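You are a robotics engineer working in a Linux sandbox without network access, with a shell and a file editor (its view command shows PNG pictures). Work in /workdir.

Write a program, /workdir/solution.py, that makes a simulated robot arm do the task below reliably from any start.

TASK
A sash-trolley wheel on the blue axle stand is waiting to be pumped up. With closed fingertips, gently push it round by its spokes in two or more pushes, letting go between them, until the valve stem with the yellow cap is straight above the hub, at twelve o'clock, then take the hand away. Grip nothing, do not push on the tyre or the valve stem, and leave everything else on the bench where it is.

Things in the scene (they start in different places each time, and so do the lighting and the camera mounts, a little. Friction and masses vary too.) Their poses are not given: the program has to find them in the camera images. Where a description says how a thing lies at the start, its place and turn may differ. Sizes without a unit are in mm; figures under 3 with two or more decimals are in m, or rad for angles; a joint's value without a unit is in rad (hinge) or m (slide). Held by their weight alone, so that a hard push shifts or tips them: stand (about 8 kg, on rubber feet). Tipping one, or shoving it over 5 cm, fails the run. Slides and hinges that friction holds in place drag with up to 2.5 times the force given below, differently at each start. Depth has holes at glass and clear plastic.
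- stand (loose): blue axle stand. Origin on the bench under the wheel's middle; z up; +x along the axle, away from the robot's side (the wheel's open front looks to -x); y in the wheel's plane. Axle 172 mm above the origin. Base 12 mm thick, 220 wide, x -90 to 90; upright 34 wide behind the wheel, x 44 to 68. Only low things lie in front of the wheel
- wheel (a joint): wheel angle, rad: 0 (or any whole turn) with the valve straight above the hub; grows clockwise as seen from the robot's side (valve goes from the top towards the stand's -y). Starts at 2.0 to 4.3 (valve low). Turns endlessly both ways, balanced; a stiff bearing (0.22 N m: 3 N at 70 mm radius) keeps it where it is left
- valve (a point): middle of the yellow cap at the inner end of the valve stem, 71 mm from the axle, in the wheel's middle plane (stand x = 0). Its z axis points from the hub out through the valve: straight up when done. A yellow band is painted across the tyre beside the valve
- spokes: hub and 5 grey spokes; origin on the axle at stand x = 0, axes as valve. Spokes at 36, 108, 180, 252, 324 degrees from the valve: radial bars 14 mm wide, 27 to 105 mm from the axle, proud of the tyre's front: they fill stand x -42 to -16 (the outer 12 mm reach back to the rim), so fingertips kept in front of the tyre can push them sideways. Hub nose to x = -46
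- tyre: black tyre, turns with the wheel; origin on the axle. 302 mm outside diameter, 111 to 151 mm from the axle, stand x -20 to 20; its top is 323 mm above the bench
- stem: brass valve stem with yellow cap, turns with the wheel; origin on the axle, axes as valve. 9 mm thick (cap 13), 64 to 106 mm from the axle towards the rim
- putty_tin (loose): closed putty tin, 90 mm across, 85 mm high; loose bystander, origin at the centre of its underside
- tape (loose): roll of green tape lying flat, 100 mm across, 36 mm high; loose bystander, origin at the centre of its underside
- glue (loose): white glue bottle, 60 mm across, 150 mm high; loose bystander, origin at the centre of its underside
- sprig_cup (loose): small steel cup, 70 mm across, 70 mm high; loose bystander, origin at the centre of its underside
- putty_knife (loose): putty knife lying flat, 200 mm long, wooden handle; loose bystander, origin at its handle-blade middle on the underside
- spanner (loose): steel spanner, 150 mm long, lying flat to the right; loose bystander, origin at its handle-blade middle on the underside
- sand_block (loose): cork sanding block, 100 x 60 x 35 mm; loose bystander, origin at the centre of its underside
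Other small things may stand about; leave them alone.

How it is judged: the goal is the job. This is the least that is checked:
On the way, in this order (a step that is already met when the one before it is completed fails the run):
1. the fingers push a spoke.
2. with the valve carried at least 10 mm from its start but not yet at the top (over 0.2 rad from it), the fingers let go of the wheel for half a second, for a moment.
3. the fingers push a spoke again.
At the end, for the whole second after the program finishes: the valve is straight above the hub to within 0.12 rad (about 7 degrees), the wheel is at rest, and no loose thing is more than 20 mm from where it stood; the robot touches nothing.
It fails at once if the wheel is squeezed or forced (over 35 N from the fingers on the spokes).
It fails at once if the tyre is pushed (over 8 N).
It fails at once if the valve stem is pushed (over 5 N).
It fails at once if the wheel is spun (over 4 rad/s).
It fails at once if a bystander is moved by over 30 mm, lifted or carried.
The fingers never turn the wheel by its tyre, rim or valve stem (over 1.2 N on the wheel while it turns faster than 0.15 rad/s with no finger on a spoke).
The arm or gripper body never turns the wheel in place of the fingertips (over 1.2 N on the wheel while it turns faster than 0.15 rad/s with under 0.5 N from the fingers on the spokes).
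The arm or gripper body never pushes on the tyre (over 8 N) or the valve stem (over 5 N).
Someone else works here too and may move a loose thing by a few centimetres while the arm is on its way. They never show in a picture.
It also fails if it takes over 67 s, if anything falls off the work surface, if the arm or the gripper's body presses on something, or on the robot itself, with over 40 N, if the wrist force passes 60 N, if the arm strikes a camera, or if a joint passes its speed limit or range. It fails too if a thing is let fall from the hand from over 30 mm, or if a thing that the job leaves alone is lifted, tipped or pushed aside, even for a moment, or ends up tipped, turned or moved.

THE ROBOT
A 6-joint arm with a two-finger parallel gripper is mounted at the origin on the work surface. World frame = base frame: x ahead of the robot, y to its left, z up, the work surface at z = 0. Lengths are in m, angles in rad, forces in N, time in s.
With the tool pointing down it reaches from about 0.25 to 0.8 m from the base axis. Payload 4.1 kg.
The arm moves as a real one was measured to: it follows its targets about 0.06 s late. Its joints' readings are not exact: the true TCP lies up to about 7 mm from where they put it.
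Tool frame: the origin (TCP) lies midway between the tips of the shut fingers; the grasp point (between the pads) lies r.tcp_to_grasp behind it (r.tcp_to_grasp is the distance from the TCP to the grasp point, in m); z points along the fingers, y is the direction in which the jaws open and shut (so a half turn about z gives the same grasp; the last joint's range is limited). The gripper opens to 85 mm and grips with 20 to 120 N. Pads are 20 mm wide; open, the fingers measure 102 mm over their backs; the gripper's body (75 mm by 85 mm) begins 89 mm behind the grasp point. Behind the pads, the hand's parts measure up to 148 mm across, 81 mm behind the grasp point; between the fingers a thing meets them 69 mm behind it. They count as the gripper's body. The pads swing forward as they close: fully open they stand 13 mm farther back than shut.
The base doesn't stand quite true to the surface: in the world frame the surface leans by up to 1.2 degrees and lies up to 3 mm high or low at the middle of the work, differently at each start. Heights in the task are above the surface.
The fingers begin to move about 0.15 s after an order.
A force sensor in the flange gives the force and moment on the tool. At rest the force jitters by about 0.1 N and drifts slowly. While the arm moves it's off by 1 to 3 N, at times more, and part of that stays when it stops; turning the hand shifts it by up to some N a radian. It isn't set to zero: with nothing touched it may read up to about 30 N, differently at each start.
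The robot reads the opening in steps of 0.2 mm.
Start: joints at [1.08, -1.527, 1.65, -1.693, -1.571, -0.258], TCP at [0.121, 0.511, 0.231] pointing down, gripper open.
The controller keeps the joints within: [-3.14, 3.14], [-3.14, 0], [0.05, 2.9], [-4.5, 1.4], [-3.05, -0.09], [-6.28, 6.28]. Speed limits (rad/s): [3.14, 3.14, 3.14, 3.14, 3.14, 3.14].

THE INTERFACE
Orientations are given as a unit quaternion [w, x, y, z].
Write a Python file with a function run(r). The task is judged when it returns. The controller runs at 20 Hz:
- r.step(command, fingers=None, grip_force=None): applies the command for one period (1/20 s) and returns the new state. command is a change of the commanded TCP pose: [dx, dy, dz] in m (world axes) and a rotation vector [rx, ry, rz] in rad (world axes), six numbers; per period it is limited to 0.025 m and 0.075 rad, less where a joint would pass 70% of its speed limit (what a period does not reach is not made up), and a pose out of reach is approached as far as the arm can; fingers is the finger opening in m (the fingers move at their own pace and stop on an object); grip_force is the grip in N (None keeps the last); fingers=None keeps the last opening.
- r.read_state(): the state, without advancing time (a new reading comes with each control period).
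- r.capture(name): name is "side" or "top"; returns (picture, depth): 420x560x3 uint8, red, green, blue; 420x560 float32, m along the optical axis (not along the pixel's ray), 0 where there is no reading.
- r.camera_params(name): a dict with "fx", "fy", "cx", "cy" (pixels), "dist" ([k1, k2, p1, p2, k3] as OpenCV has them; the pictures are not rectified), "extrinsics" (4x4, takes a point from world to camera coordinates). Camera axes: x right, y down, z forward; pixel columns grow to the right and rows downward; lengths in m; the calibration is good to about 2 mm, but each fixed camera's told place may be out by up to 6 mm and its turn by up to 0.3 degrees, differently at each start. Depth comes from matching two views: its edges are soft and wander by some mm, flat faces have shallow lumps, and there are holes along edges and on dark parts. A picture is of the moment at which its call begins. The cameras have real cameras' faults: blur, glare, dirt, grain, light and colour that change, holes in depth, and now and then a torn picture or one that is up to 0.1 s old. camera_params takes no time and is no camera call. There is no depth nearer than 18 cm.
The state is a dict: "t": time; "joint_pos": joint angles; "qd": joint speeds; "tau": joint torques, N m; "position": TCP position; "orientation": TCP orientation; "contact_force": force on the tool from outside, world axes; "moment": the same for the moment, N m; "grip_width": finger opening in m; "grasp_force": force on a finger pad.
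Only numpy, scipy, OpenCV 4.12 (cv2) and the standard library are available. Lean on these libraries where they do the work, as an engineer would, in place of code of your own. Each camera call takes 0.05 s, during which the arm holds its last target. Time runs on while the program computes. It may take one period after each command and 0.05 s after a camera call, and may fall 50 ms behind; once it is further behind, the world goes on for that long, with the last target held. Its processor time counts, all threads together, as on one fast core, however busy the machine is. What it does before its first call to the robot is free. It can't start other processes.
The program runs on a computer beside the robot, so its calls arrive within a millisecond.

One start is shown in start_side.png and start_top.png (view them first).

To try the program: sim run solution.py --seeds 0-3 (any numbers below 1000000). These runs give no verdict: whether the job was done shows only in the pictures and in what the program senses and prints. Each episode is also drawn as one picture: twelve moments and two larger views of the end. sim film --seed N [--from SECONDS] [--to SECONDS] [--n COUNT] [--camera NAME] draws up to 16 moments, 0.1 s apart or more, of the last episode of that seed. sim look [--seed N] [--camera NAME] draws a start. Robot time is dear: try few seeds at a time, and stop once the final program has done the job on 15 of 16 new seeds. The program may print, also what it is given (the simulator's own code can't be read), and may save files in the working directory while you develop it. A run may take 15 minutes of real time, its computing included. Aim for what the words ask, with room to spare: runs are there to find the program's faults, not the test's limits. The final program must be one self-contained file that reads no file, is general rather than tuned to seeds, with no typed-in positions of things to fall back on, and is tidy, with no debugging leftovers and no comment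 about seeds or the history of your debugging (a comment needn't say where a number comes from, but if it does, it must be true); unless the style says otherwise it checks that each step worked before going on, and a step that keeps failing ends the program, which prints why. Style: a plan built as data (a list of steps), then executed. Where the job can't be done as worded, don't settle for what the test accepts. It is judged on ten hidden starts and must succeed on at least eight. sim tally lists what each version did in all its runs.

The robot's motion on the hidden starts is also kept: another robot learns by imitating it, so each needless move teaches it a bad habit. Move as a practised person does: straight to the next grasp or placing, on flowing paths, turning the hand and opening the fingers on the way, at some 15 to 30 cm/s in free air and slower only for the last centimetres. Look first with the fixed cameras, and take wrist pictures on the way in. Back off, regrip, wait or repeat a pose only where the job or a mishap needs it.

View /workdir/start_side.png

View /workdir/start_top.png

```bash
cd /workdir; ls -la; sim --help; sim run --help; sim look --help; python3 -V; nproc
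```

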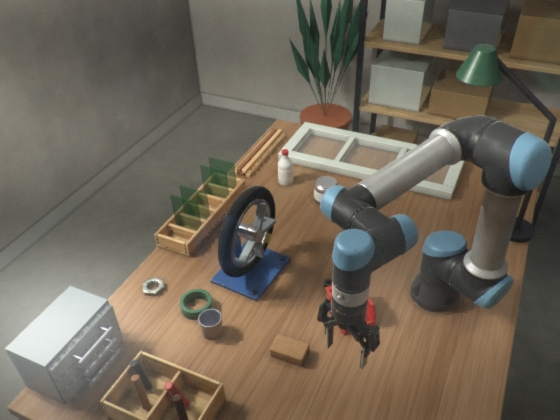

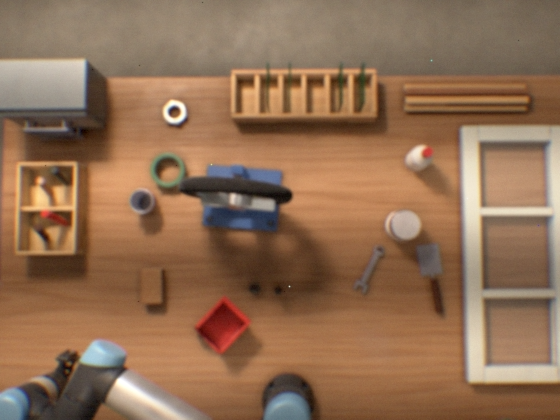

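```text
total 636
drwxr-xr-x  3 agent agent   4096 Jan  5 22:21 .
drwxr-xr-x 23 root  root    4096 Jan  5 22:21 ..
drwxr-xr-x  2 agent agent   4096 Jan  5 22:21 pics
-rw-r--r--  1 agent agent 325472 Jan  1  1970 start_side.png
-rw-r--r--  1 agent agent 309934 Jan  1  1970 start_top.png
usage: sim [-h] {run,look,film,tally} ...

positional arguments:
  {run,look,film,tally}

options:
  -h, --help            show this help message and exit
usage: sim run [-h] [--seeds SEEDS] [--film] program

positional arguments:
  program

options:
  -h, --help     show this help message and exit
  --seeds SEEDS
  --film
usage: sim look [-h] [--seed SEED] [--camera CAMERA]

options:
  -h, --help       show this help message and exit
  --seed SEED
  --camera CAMERA
Python 3.13.15
4
```

```bash
cd /workdir; mkdir -p data; cat > cap.py <<'E'
import numpy as np, pickle, time
def run(r):
    d={'state':r.read_state(),'g':r.tcp_to_grasp}
    for c in('side','top'):
        d[c]=[r.capture(c) for _ in range(4)]; d[c+'_p']=r.camera_params(c)
    print(d['state'],d['g'],d['side_p'],d['top_p'],[a for a in dir(r) if a[0]!='_'])
    pickle.dump(d,open('data/c%d.pkl'%(int(d['side'][0][0].astype(np.int64).sum())),'wb'))
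    print(int(d['side'][0][0].astype(np.int64).sum()))
E
sim run cap.py --seeds 0-5; ls data pics
```

```text
seed 0: ran (1.7 s)
  peaks (forces smoothed over 0.04 s; joint_speed as a share of its limit): {'wrist_N': 0.02, 'joint_speed': 0.0}
  printed:
    {'t': 0.0, 'joint_pos': array([ 1.079904, -1.527096,  1.649604, -1.6932  , -1.5708  , -0.258108]), 'qd': array([ 0.00031803, -0.00050302, -0.00117431, -0.0003653 , -0.00147989,
           -0.00042217]), 'tau': array([ 1.60851200e-02, -2.54098494e+01, -2.29005063e+01, -2.51222639e+00,
           -1.44188706e-02,  6.45361367e-03]), 'position': array([0.12111237, 0.51082463, 0.23115472]), 'orientation': array([ 2.25194972e-05,  7.84438538e-01,  6.20206561e-01, -4.70878475e-05]), 'contact_force': array([ 2.83462424,  4.81777576, -8.0295622 ]), 'moment': array([ 0.12677539, -0.16545112, -0.05315442]), 'grasp_force': 0.0, 'grip_width': 0.085329} 0.0188 {'fx': 532.4666666666667, 'fy': 532.4666666666667, 'cx': 284.98333333333335, 'cy': 223.5, 'dist': array([-0.0007,  0.    ,  0.    ,  0.    ,  0.    ]), 'extrinsics': array([[-0.89769408, -0.44049078,  0.01064027,  0.44767206],
           [-0.2879213 ,  0.56814465, -0.77091697,  0.24673854],
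           [ 0.3335366 , -0.69511116, -0.63684677,  1.66116617],
           [ 0.        ,  0.        ,  0.        ,  1.        ]])} {'fx': 532.7, 'fy': 532.7, 'cx': 292.79999999999995, 'cy': 218.60000000000002, 'dist': array([-0.0148,  0.    ,  0.    ,  0.    ,  0.    ]), 'extrinsics': array([[-0.00735992, -0.99992559, -0.00972811, -0.01292875],
           [-0.99812636,  0.00793692, -0.06066943,  0.51586802],
           [ 0.06074213,  0.00926336, -0.99811051,  1.54711652],
           [ 0.        ,  0.        ,  0.        ,  1.        ]])} ['PlanningError', 'camera_params', 'capture', 'read_state', 'step', 'tcp_to_grasp']
    73870692
seed 1: ran (1.7 s)
  peaks (forces smoothed over 0.04 s; joint_speed as a share of its limit): {'wrist_N': 0.02, 'joint_speed': 0.0}
  printed:
    {'t': 0.0, 'joint_pos': array([ 1.079904, -1.527096,  1.649604, -1.6932  , -1.5708  , -0.258096]), 'qd': array([-5.91265363e-04,  2.65674804e-04, -1.33765651e-03, -3.10790020e-05,
            1.49902694e-03,  1.36739997e-03]), 'tau': array([-4.92234202e-01, -2.46758412e+01, -2.29704344e+01, -2.54081636e+00,
           -1.05254041e-02,  1.50538038e-02]), 'position': array([0.12111237, 0.51082463, 0.23115472]), 'orientation': array([ 2.25197797e-05,  7.84442259e-01,  6.20201854e-01, -4.70877124e-05]), 'contact_force': array([ 0.54329057, -5.04237286, -2.08265772]), 'moment': array([-0.04317175,  0.02327183, -0.04539758]), 'grasp_force': 0.0, 'grip_width': 0.085329} 0.0188 {'fx': 532.4666666666667, 'fy': 532.4666666666667, 'cx': 284.98333333333335, 'cy': 223.5, 'dist': array([-0.0007,  0.    ,  0.    ,  0.    ,  0.    ]), 'extrinsics': array([[-9.10199782e-01, -4.14168088e-01, -1.07269467e-03,
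             4.59522506e-01],
           [-2.62826941e-01,  5.79601512e-01, -7.71352116e-01,
             2.28110765e-01],
           [ 3.20091167e-01, -7.01802595e-01, -6.36407702e-01,
             1.68574220e+00],
           [ 0.00000000e+00,  0.00000000e+00,  0.00000000e+00,
             1.00000000e+00]])} {'fx': 532.7, 'fy': 532.7, 'cx': 292.79999999999995, 'cy': 218.60000000000002, 'dist': array([-0.0148,  0.    ,  0.    ,  0.    ,  0.    ]), 'extrinsics': array([[-2.01983022e-02, -9.99794767e-01, -1.56597000e-03,
             9.67238894e-03],
           [-9.98431484e-01,  2.02525145e-02, -5.21958498e-02,
             5.11816910e-01],
           [ 5.22168523e-02,  5.09246200e-04, -9.98635640e-01,
             1.57060716e+00],
           [ 0.00000000e+00,  0.00000000e+00,  0.00000000e+00,
             1.00000000e+00]])} ['PlanningError', 'camera_params', 'capture', 'read_state', 'step', 'tcp_to_grasp']
    63207267
seed 2: ran (1.7 s)
  peaks (forces smoothed over 0.04 s; joint_speed as a share of its limit): {'wrist_N': 0.02, 'joint_speed': 0.0}
  printed:
    {'t': 0.0, 'joint_pos': array([ 1.079904, -1.527096,  1.649604, -1.6932  , -1.5708  , -0.258096]), 'qd': array([-0.00070035, -0.00069265,  0.00068976,  0.00075163,  0.00053887,
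           -0.0009342 ]), 'tau': array([ 1.37832890e-01, -2.56175918e+01, -2.28823083e+01, -2.50542796e+00,
           -9.30904860e-03, -1.16646159e-02]), 'position': array([0.12111237, 0.51082463, 0.23115472]), 'orientation': array([ 2.25197797e-05,  7.84442259e-01,  6.20201854e-01, -4.70877124e-05]), 'contact_force': array([-0.21757328, -1.55193286, -7.01036307]), 'moment': array([ 0.0478261 ,  0.10146405, -0.02213296]), 'grasp_force': 0.0, 'grip_width': 0.085329} 0.0188 {'fx': 532.4666666666667, 'fy': 532.4666666666667, 'cx': 284.98333333333335, 'cy': 223.5, 'dist': array([-0.0007,  0.    ,  0.    ,  0.    ,  0.    ]), 'extrinsics': array([[-0.89847275, -0.4389767 , -0.00679566,  0.46587354],
           [-0.2762594 ,  0.57732688, -0.76835826,  0.2488531 ],
           [ 0.34121469, -0.68847159, -0.63998391,  1.69254277],
           [ 0.        ,  0.        ,  0.        ,  1.        ]])} {'fx': 532.7, 'fy': 532.7, 'cx': 292.79999999999995, 'cy': 218.60000000000002, 'dist': array([-0.0148,  0.    ,  0.    ,  0.    ,  0.    ]), 'extrinsics': array([[ 0.01457672, -0.99987261,  0.00650213, -0.0248226 ],
           [-0.99746132, -0.01499426, -0.06961389,  0.51869006],
           [ 0.06970252, -0.00547088, -0.99755282,  1.5659826 ],
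           [ 0.        ,  0.        ,  0.        ,  1.        ]])} ['PlanningError', 'camera_params', 'capture', 'read_state', 'step', 'tcp_to_grasp']
    73689724
seed 3: ran (1.7 s)
  peaks (forces smoothed over 0.04 s; joint_speed as a share of its limit): {'wrist_N': 0.03, 'joint_speed': 0.0}
  printed:
    {'t': 0.0, 'joint_pos': array([ 1.079904, -1.527096,  1.649604, -1.6932  , -1.5708  , -0.258096]), 'qd': array([-6.16395211e-04,  9.29212427e-04,  3.15027248e-05,  5.10714480e-04,
           -2.58875963e-04, -7.66153779e-04]), 'tau': array([ 5.92842845e-01, -2.56677730e+01, -2.28805636e+01, -2.48577679e+00,
            2.90330173e-02, -2.28590593e-03]), 'position': array([0.12111237, 0.51082463, 0.23115472]), 'orientation': array([ 2.25197797e-05,  7.84442259e-01,  6.20201854e-01, -4.70877124e-05]), 'contact_force': array([2.41066182, 0.29216184, 0.81471482]), 'moment': array([-0.0003339 , -0.03220334, -0.00909554]), 'grasp_force': 0.0, 'grip_width': 0.085329} 0.0188 {'fx': 532.4666666666667, 'fy': 532.4666666666667, 'cx': 284.98333333333335, 'cy': 223.5, 'dist': array([-0.0007,  0.    ,  0.    ,  0.    ,  0.    ]), 'extrinsics': array([[-0.90216306, -0.43125615, -0.01095173,  0.43512955],
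           [-0.25469428,  0.5529524 , -0.79333125,  0.24890614],
           [ 0.34818476, -0.71292481, -0.6086917 ,  1.67234814],
           [ 0.        ,  0.        ,  0.        ,  1.        ]])} {'fx': 532.7, 'fy': 532.7, 'cx': 292.79999999999995, 'cy': 218.60000000000002, 'dist': array([-0.0148,  0.    ,  0.    ,  0.    ,  0.    ]), 'extrinsics': array([[ 0.02359234, -0.99965528, -0.01152028, -0.00322941],
           [-0.99783113, -0.02283781, -0.06173703,  0.49290065],
           [ 0.06145265,  0.01295182, -0.99802596,  1.56866851],
           [ 0.        ,  0.        ,  0.        ,  1.        ]])} ['PlanningError', 'camera_params', 'capture', 'read_state', 'step', 'tcp_to_grasp']
    63349527
seed 4: ran (1.7 s)
  peaks (forces smoothed over 0.04 s; joint_speed as a share of its limit): {'wrist_N': 0.02, 'joint_speed': 0.0}
  printed:
    {'t': 0.0, 'joint_pos': array([ 1.079904, -1.527096,  1.649604, -1.6932  , -1.5708  , -0.258096]), 'qd': array([-4.53345517e-04,  2.43731911e-04, -9.60815632e-04,  3.39832256e-05,
           -1.35288181e-03,  6.15382209e-04]), 'tau': array([-3.60298523e-01, -2.47111926e+01, -2.29836204e+01, -2.53721177e+00,
           -3.24033449e-02, -8.91445754e-03]), 'position': array([0.12111237, 0.51082463, 0.23115472]), 'orientation': array([ 2.25197797e-05,  7.84442259e-01,  6.20201854e-01, -4.70877124e-05]), 'contact_force': array([-6.34192072, -0.80501787, -1.76049813]), 'moment': array([-0.00369811,  0.19705112, -0.05616714]), 'grasp_force': 0.0, 'grip_width': 0.085329} 0.0188 {'fx': 532.4666666666667, 'fy': 532.4666666666667, 'cx': 284.98333333333335, 'cy': 223.5, 'dist': array([-0.0007,  0.    ,  0.    ,  0.    ,  0.    ]), 'extrinsics': array([[-0.91072322, -0.41267727,  0.01675388,  0.43416563],
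           [-0.27690603,  0.5799916 , -0.76611539,  0.2459345 ],
           [ 0.3064413 , -0.70235833, -0.64248464,  1.68086223],
           [ 0.        ,  0.        ,  0.        ,  1.        ]])} {'fx': 532.7, 'fy': 532.7, 'cx': 292.79999999999995, 'cy': 218.60000000000002, 'dist': array([-0.0148,  0.    ,  0.    ,  0.    ,  0.    ]), 'extrinsics': array([[ 0.01194769, -0.99989414, -0.00830425, -0.00245338],
           [-0.99812839, -0.01142765, -0.06007599,  0.5179209 ],
           [ 0.05997473,  0.00900647, -0.99815926,  1.57315304],
           [ 0.        ,  0.        ,  0.        ,  1.        ]])} ['PlanningError', 'camera_params', 'capture', 'read_state', 'step', 'tcp_to_grasp']
    56869373
seed 5: ran (1.7 s)
  peaks (forces smoothed over 0.04 s; joint_speed as a share of its limit): {'wrist_N': 0.02, 'joint_speed': 0.0}
  printed:
    {'t': 0.0, 'joint_pos': array([ 1.079904, -1.527096,  1.649604, -1.6932  , -1.5708  , -0.258108]), 'qd': array([ 0.00034601,  0.00150076, -0.00088141, -0.00107353, -0.00019306,
            0.00035385]), 'tau': array([ 2.80811239e-02, -2.57016620e+01, -2.28964399e+01, -2.48949378e+00,
           -3.67126360e-02,  7.52509239e-03]), 'position': array([0.12111237, 0.51082463, 0.23115472]), 'orientation': array([ 2.25194972e-05,  7.84438538e-01,  6.20206561e-01, -4.70878475e-05]), 'contact_force': array([ 0.84023567, -5.57125568, -1.18416795]), 'moment': array([-0.33908115, -0.10174952,  0.22255081]), 'grasp_force': 0.0, 'grip_width': 0.085329} 0.0188 {'fx': 532.4666666666667, 'fy': 532.4666666666667, 'cx': 284.98333333333335, 'cy': 223.5, 'dist': array([-0.0007,  0.    ,  0.    ,  0.    ,  0.    ]), 'extrinsics': array([[-0.90796198, -0.41805536, -0.02889212,  0.4550592 ],
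           [-0.24568771,  0.5869186 , -0.7714688 ,  0.24039629],
           [ 0.33947399, -0.6933659 , -0.63561084,  1.68127896],
           [ 0.        ,  0.        ,  0.        ,  1.        ]])} {'fx': 532.7, 'fy': 532.7, 'cx': 292.79999999999995, 'cy': 218.60000000000002, 'dist': array([-0.0148,  0.    ,  0.    ,  0.    ,  0.    ]), 'extrinsics': array([[-0.01620744, -0.99986244, -0.00352442, -0.00634947],
           [-0.99825306,  0.01638145, -0.05676694,  0.50282965],
           [ 0.05681687,  0.00259822, -0.99838124,  1.5581472 ],
           [ 0.        ,  0.        ,  0.        ,  1.        ]])} ['PlanningError', 'camera_params', 'capture', 'read_state', 'step', 'tcp_to_grasp']
    103876733
6 run
data:
c103876733.pkl
c56869373.pkl
c63207267.pkl
c63349527.pkl
c73689724.pkl
c73870692.pkl

pics:
```

```bash
cd /workdir; i=0; for n in 73870692 63207267 73689724 63349527 56869373 103876733; do mv data/c$n.pkl data/s$i.pkl; i=$((i+1)); done
cat > v.py <<'E'
import pickle,numpy as np,cv2
rows=[]
for s in range(6):
    d=pickle.load(open(f'data/s{s}.pkl','rb'));row=[]
    for c,(x,y) in(('side',(190,150)),('top',(170,120))):
        im,de=d[c][0]
        w=160 if c=='side' else 220
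        a=im[y:y+160,x:x+w,::-1];b=de[y:y+160,x:x+w]
        v=cv2.applyColorMap(np.clip((b-(1.4 if c=='side' else 1.2))/.55*255,0,255).astype(np.uint8),cv2.COLORMAP_TURBO);v[b==0]=0
        row+=[a,v]
    rows.append(cv2.resize(np.hstack(row),None,fx=2.6,fy=2.6,interpolation=cv2.INTER_CUBIC))
cv2.imwrite('pics/a.png',np.vstack(rows[:3]));cv2.imwrite('pics/b.png',np.vstack(rows[3:]))
E
python3 v.py
```

View /workdir/pics/a.png

View /workdir/pics/b.png

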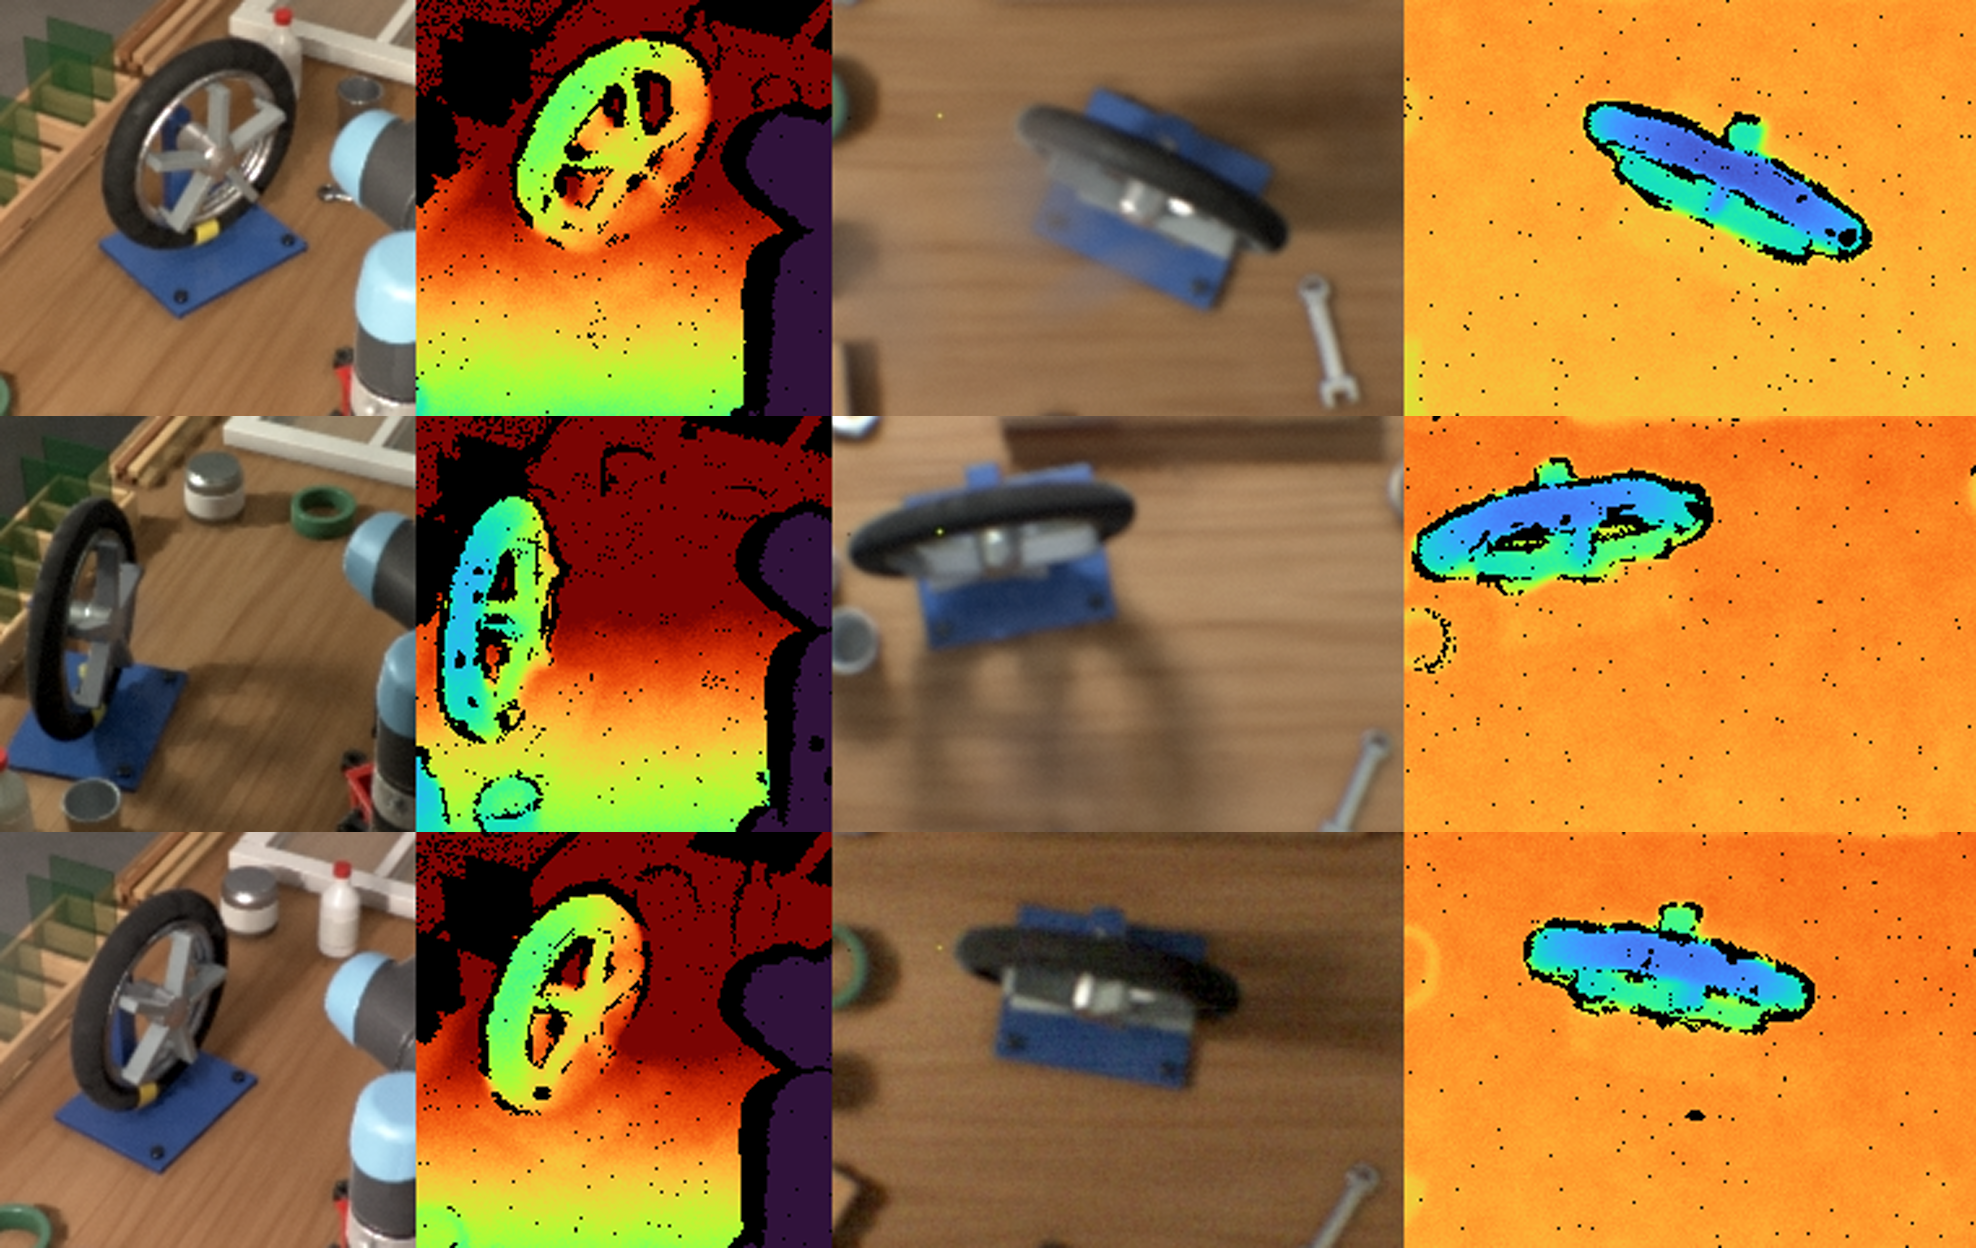

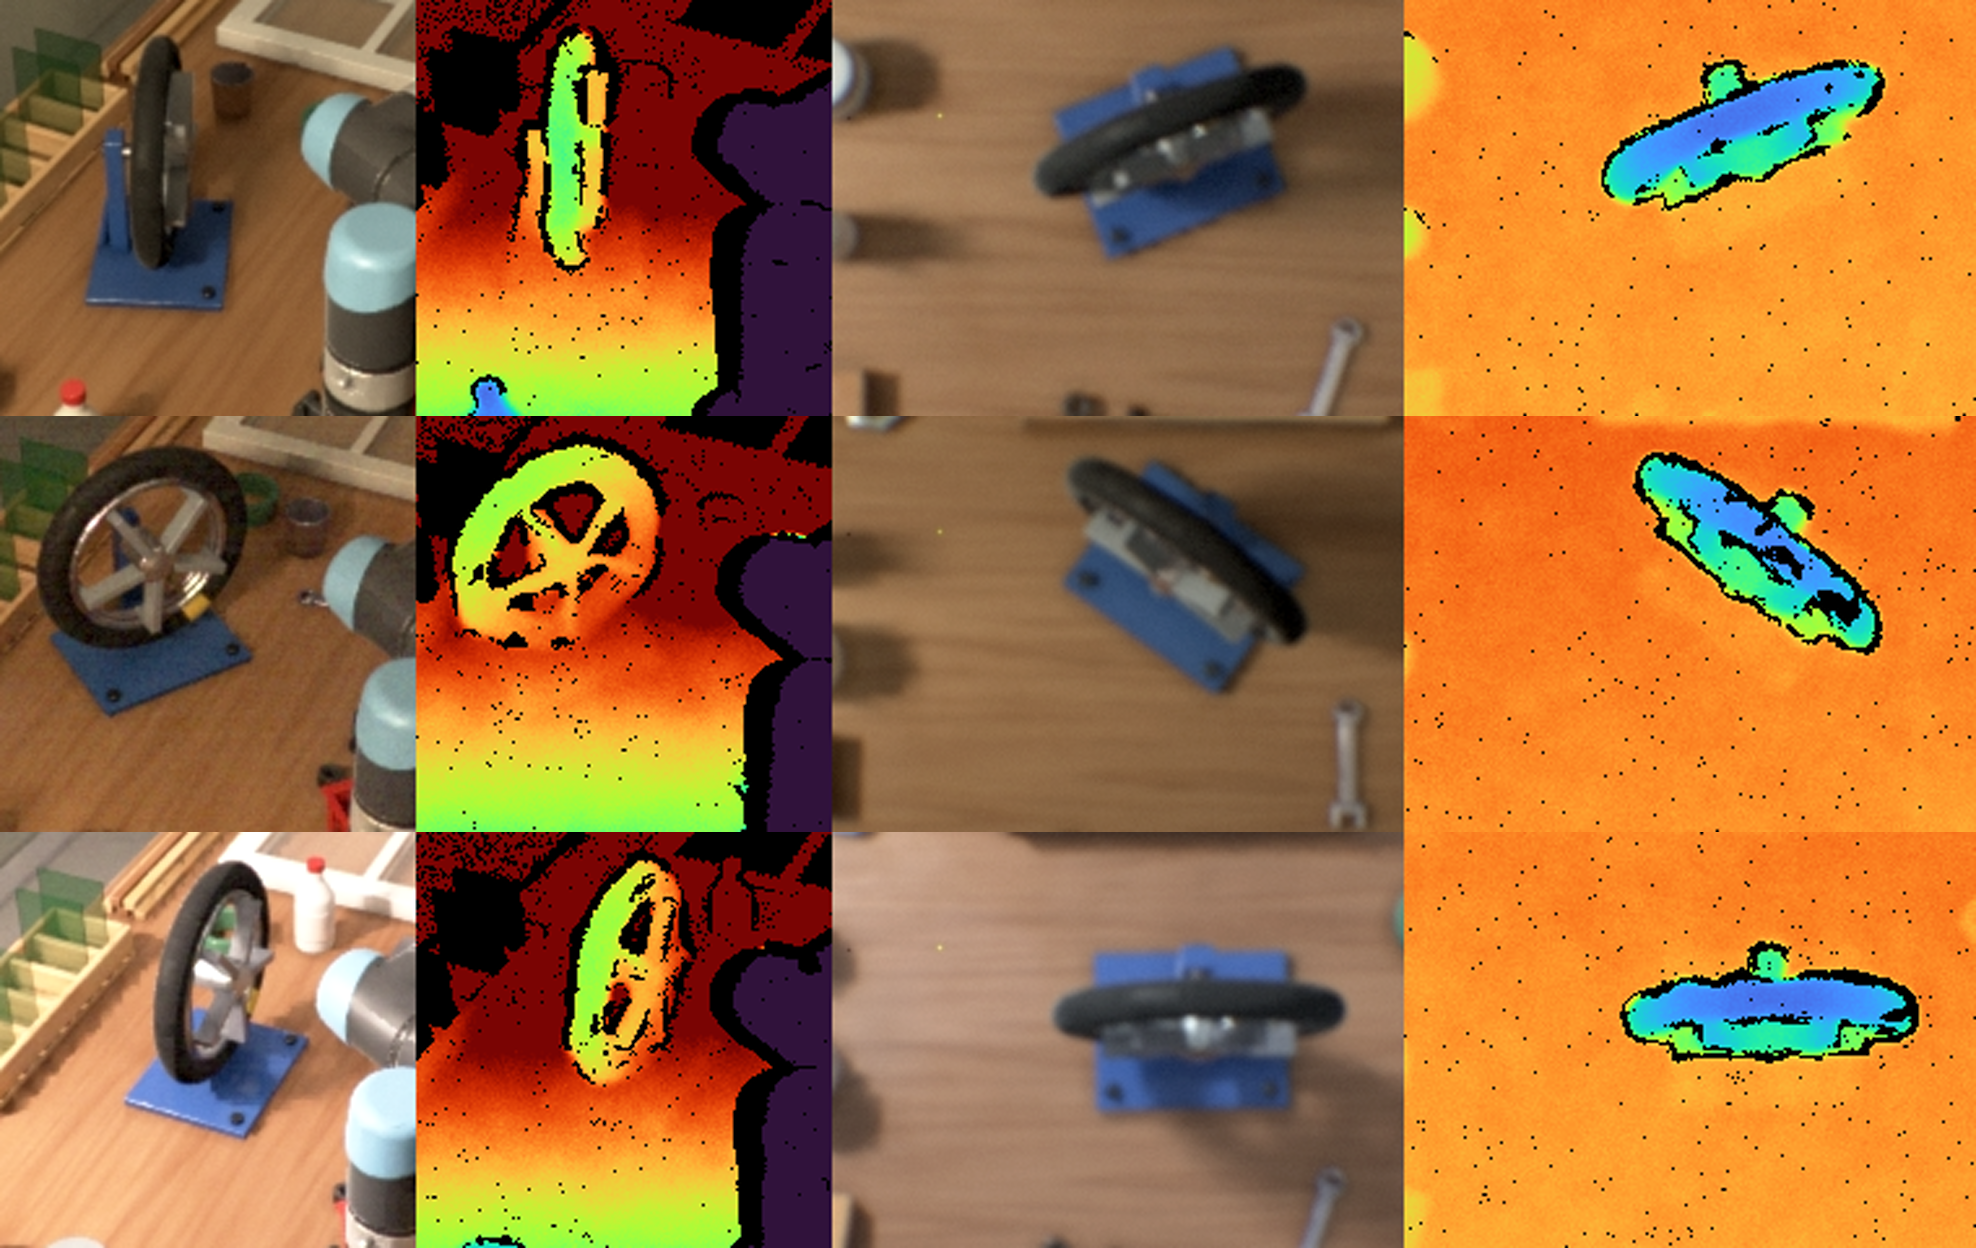

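```bash
cd /workdir; cat > p.py <<'E'
import pickle,numpy as np,cv2,time
from scipy.optimize import least_squares
def cloud(de,p):
    K=np.array([[p['fx'],0,p['cx']],[0,p['fy'],p['cy']],[0,0,1]])
    u,v=np.meshgrid(np.arange(560.),np.arange(420.))
    n=cv2.undistortPoints(np.stack([u,v],-1).reshape(-1,1,2),K,p['dist']).reshape(420,560,2)
    T=np.linalg.inv(p['extrinsics'])
    return (np.dstack([n,np.ones((420,560))])*de[...,None])@T[:3,:3].T+T[:3,3]
def loc(P,q):
    c,s=np.cos(q[3]),np.sin(q[3]);return (P-q[:3])@np.array([[c,-s,0],[s,c,0],[0,0,1]])
rows=[]
for s in range(6):
    d=pickle.load(open(f'data/s{s}.pkl','rb'));row=[]
    for c in('top','side'):
      for k in (1,0):
        im,de=d[c][k];P=cloud(de,d[c+'_p']);ok=de>0
        m=ok&(abs(P[...,2])<.03)&(abs(P[...,0]-.5)<.3)&(abs(P[...,1])<.4);Q=P[m][::5]
        A=np.c_[Q[:,0]-.55,Q[:,1],np.ones(len(Q))]
        o=least_squares(lambda a:A@a-Q[:,2],np.zeros(3),loss='cauchy',f_scale=.002);pl=o.x
        if c=='top':
            Q=P[ok&(P[...,2]>.24)&(P[...,2]<.34)&(P[...,0]>.35)&(abs(P[...,1])<.35)]
            m=Q.mean(0);e=np.linalg.eigh(np.cov(Q[:,:2].T))[1][:,0];e*=np.sign(e[0]);q=np.r_[m[:2],.172,np.arctan2(e[1],e[0]),.02]
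        for it in range(2):
            L=loc(P,q);R=np.hypot(L[...,1],L[...,2]);Q=P[ok&(R>.115)&(np.hypot(R-.131,L[...,0])<.035)&(L[...,2]>-.13)]
            def f(q):
                L=loc(Q,q);return np.hypot(np.hypot(L[:,1],L[:,2])-.131,L[:,0])-q[4]
            o2=least_squares(f,q,loss='cauchy',f_scale=.003);q=o2.x
        print(s,c,'plane',(pl*1e3).round(1),round(np.median(abs(o.fun))*1e3,1),'fit',(q*[1e3,1e3,1e3,57.3,1e3]).round(1),len(Q),round(np.median(abs(o2.fun))*1e3,1))
      L=loc(P,q);m=ok&(abs(L)<.17).all(-1)&(L[...,2]>-.15)
      for mm,ax in((m&(L[...,0]<-.024)&(L[...,0]>-.055),(1,2)),(m,(1,0))):
        v=np.full((340,340,3),255,np.uint8)
        for l,col in zip(L[mm],im[mm]):cv2.circle(v,(int(170-l[ax[0]]*1e3),int(170-l[ax[1]]*1e3)),1,[int(x*.8) for x in col[::-1]],-1)
        if ax[1]==0:
            for x in(-42,-20,20):cv2.line(v,(0,170-x),(340,170-x),(0,0,255))
        else: cv2.circle(v,(170,170),105,(0,0,255))
        row.append(v)
    rows.append(np.hstack(row))
cv2.imwrite('pics/a.png',np.vstack(rows))
E
python3 p.py
```

View /workdir/pics/a.png

```text
0 top plane [-1.7 12.7  1. ] 3.4 fit [584.3 -18.9 175.5 -25.8  17.5] 1427 2.1
0 top plane [-2.2 13.4  0.8] 3.4 fit [582.9 -18.9 177.  -25.3  16.8] 1471 1.7
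0 side plane [-7.4  6.2 -6.4] 4.0 fit [576.1 -22.  162.  -23.7  17.8] 1667 2.4
0 side plane [-7.6 15.2 -8.1] 4.0 fit [577.2 -22.1 163.2 -23.2  18. ] 1712 2.6
1 top plane [-18.1   3.2  -2.3] 3.7 fit [654.7 160.4 169.8   9.7  17.7] 1525 1.8
1 top plane [-19.7   3.6  -2.4] 3.5 fit [653.8 161.7 168.5   9.4  18.8] 1557 2.2
1 side plane [-18.7  -3.8  -1.1] 3.8 fit [655.5 147.4 168.9  10.5  20. ] 1367 2.6
1 side plane [-18.6  -4.3  -0.8] 3.7 fit [655.7 148.  169.6  10.2  19.4] 1312 2.5
2 top plane [ 7.2 14.9  2.5] 3.4 fit [622.7  43.1 178.3  -9.2  15.8] 1421 1.8
2 top plane [ 6.3 15.1  2.7] 3.5 fit [622.8  41.7 178.9  -9.4  15.8] 1460 1.8
2 side plane [ 1.3 13.7  0.6] 3.7 fit [624.   49.9 172.8  -8.3  17.6] 1500 2.6
2 side plane [ 2.2 16.6 -0.5] 3.8 fit [626.1  48.2 170.5  -8.8  18.6] 1605 2.7
3 top plane [16.8  3.7  5.3] 3.4 fit [610.8 -11.  178.5  22.3  18.1] 1410 1.7
3 top plane [19.   3.   5.1] 3.5 fit [609.3  -9.  177.9  22.9  17.7] 1642 1.7
3 side plane [19.1 -2.6  6.3] 3.8 fit [607.3  -3.7 182.9  21.   16.2] 925 2.1
3 side plane [20.2 -6.2  7.3] 3.8 fit [608.2  -5.9 183.5  21.2  17.2] 932 2.7
4 top plane [-12.1  -4.3  -7. ] 3.5 fit [633.5 -31.5 164.8 -35.7  17.6] 1368 1.8
4 top plane [-10.9  -4.2  -7. ] 3.5 fit [633.2 -31.7 166.  -36.   16.8] 1208 1.9
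4 side plane [-14.6  -5.   -0.9] 3.6 fit [636.7 -25.2 168.2 -35.   17.1] 1536 2.8
4 side plane [-15.5  -4.3  -0.5] 3.8 fit [638.4 -25.  166.8 -34.2  18.1] 1752 3.0
5 top plane [ -0.7  16.7 -10.1] 3.4 fit [ 5.692e+02 -6.180e+01  1.639e+02  2.000e-01  1.720e+01] 1479 1.9
5 top plane [ -3.1  18.  -10.2] 3.4 fit [ 5.692e+02 -6.210e+01  1.646e+02 -2.000e-01  1.660e+01] 1451 1.8
5 side plane [ 1.4 21.6  1.3] 3.5 fit [ 5.685e+02 -5.740e+01  1.726e+02 -2.000e-01  1.760e+01] 1084 2.8
5 side plane [ 0.3 21.8  1.8] 3.7 fit [570.1 -57.8 171.2   1.7  18.2] 1177 2.6
```

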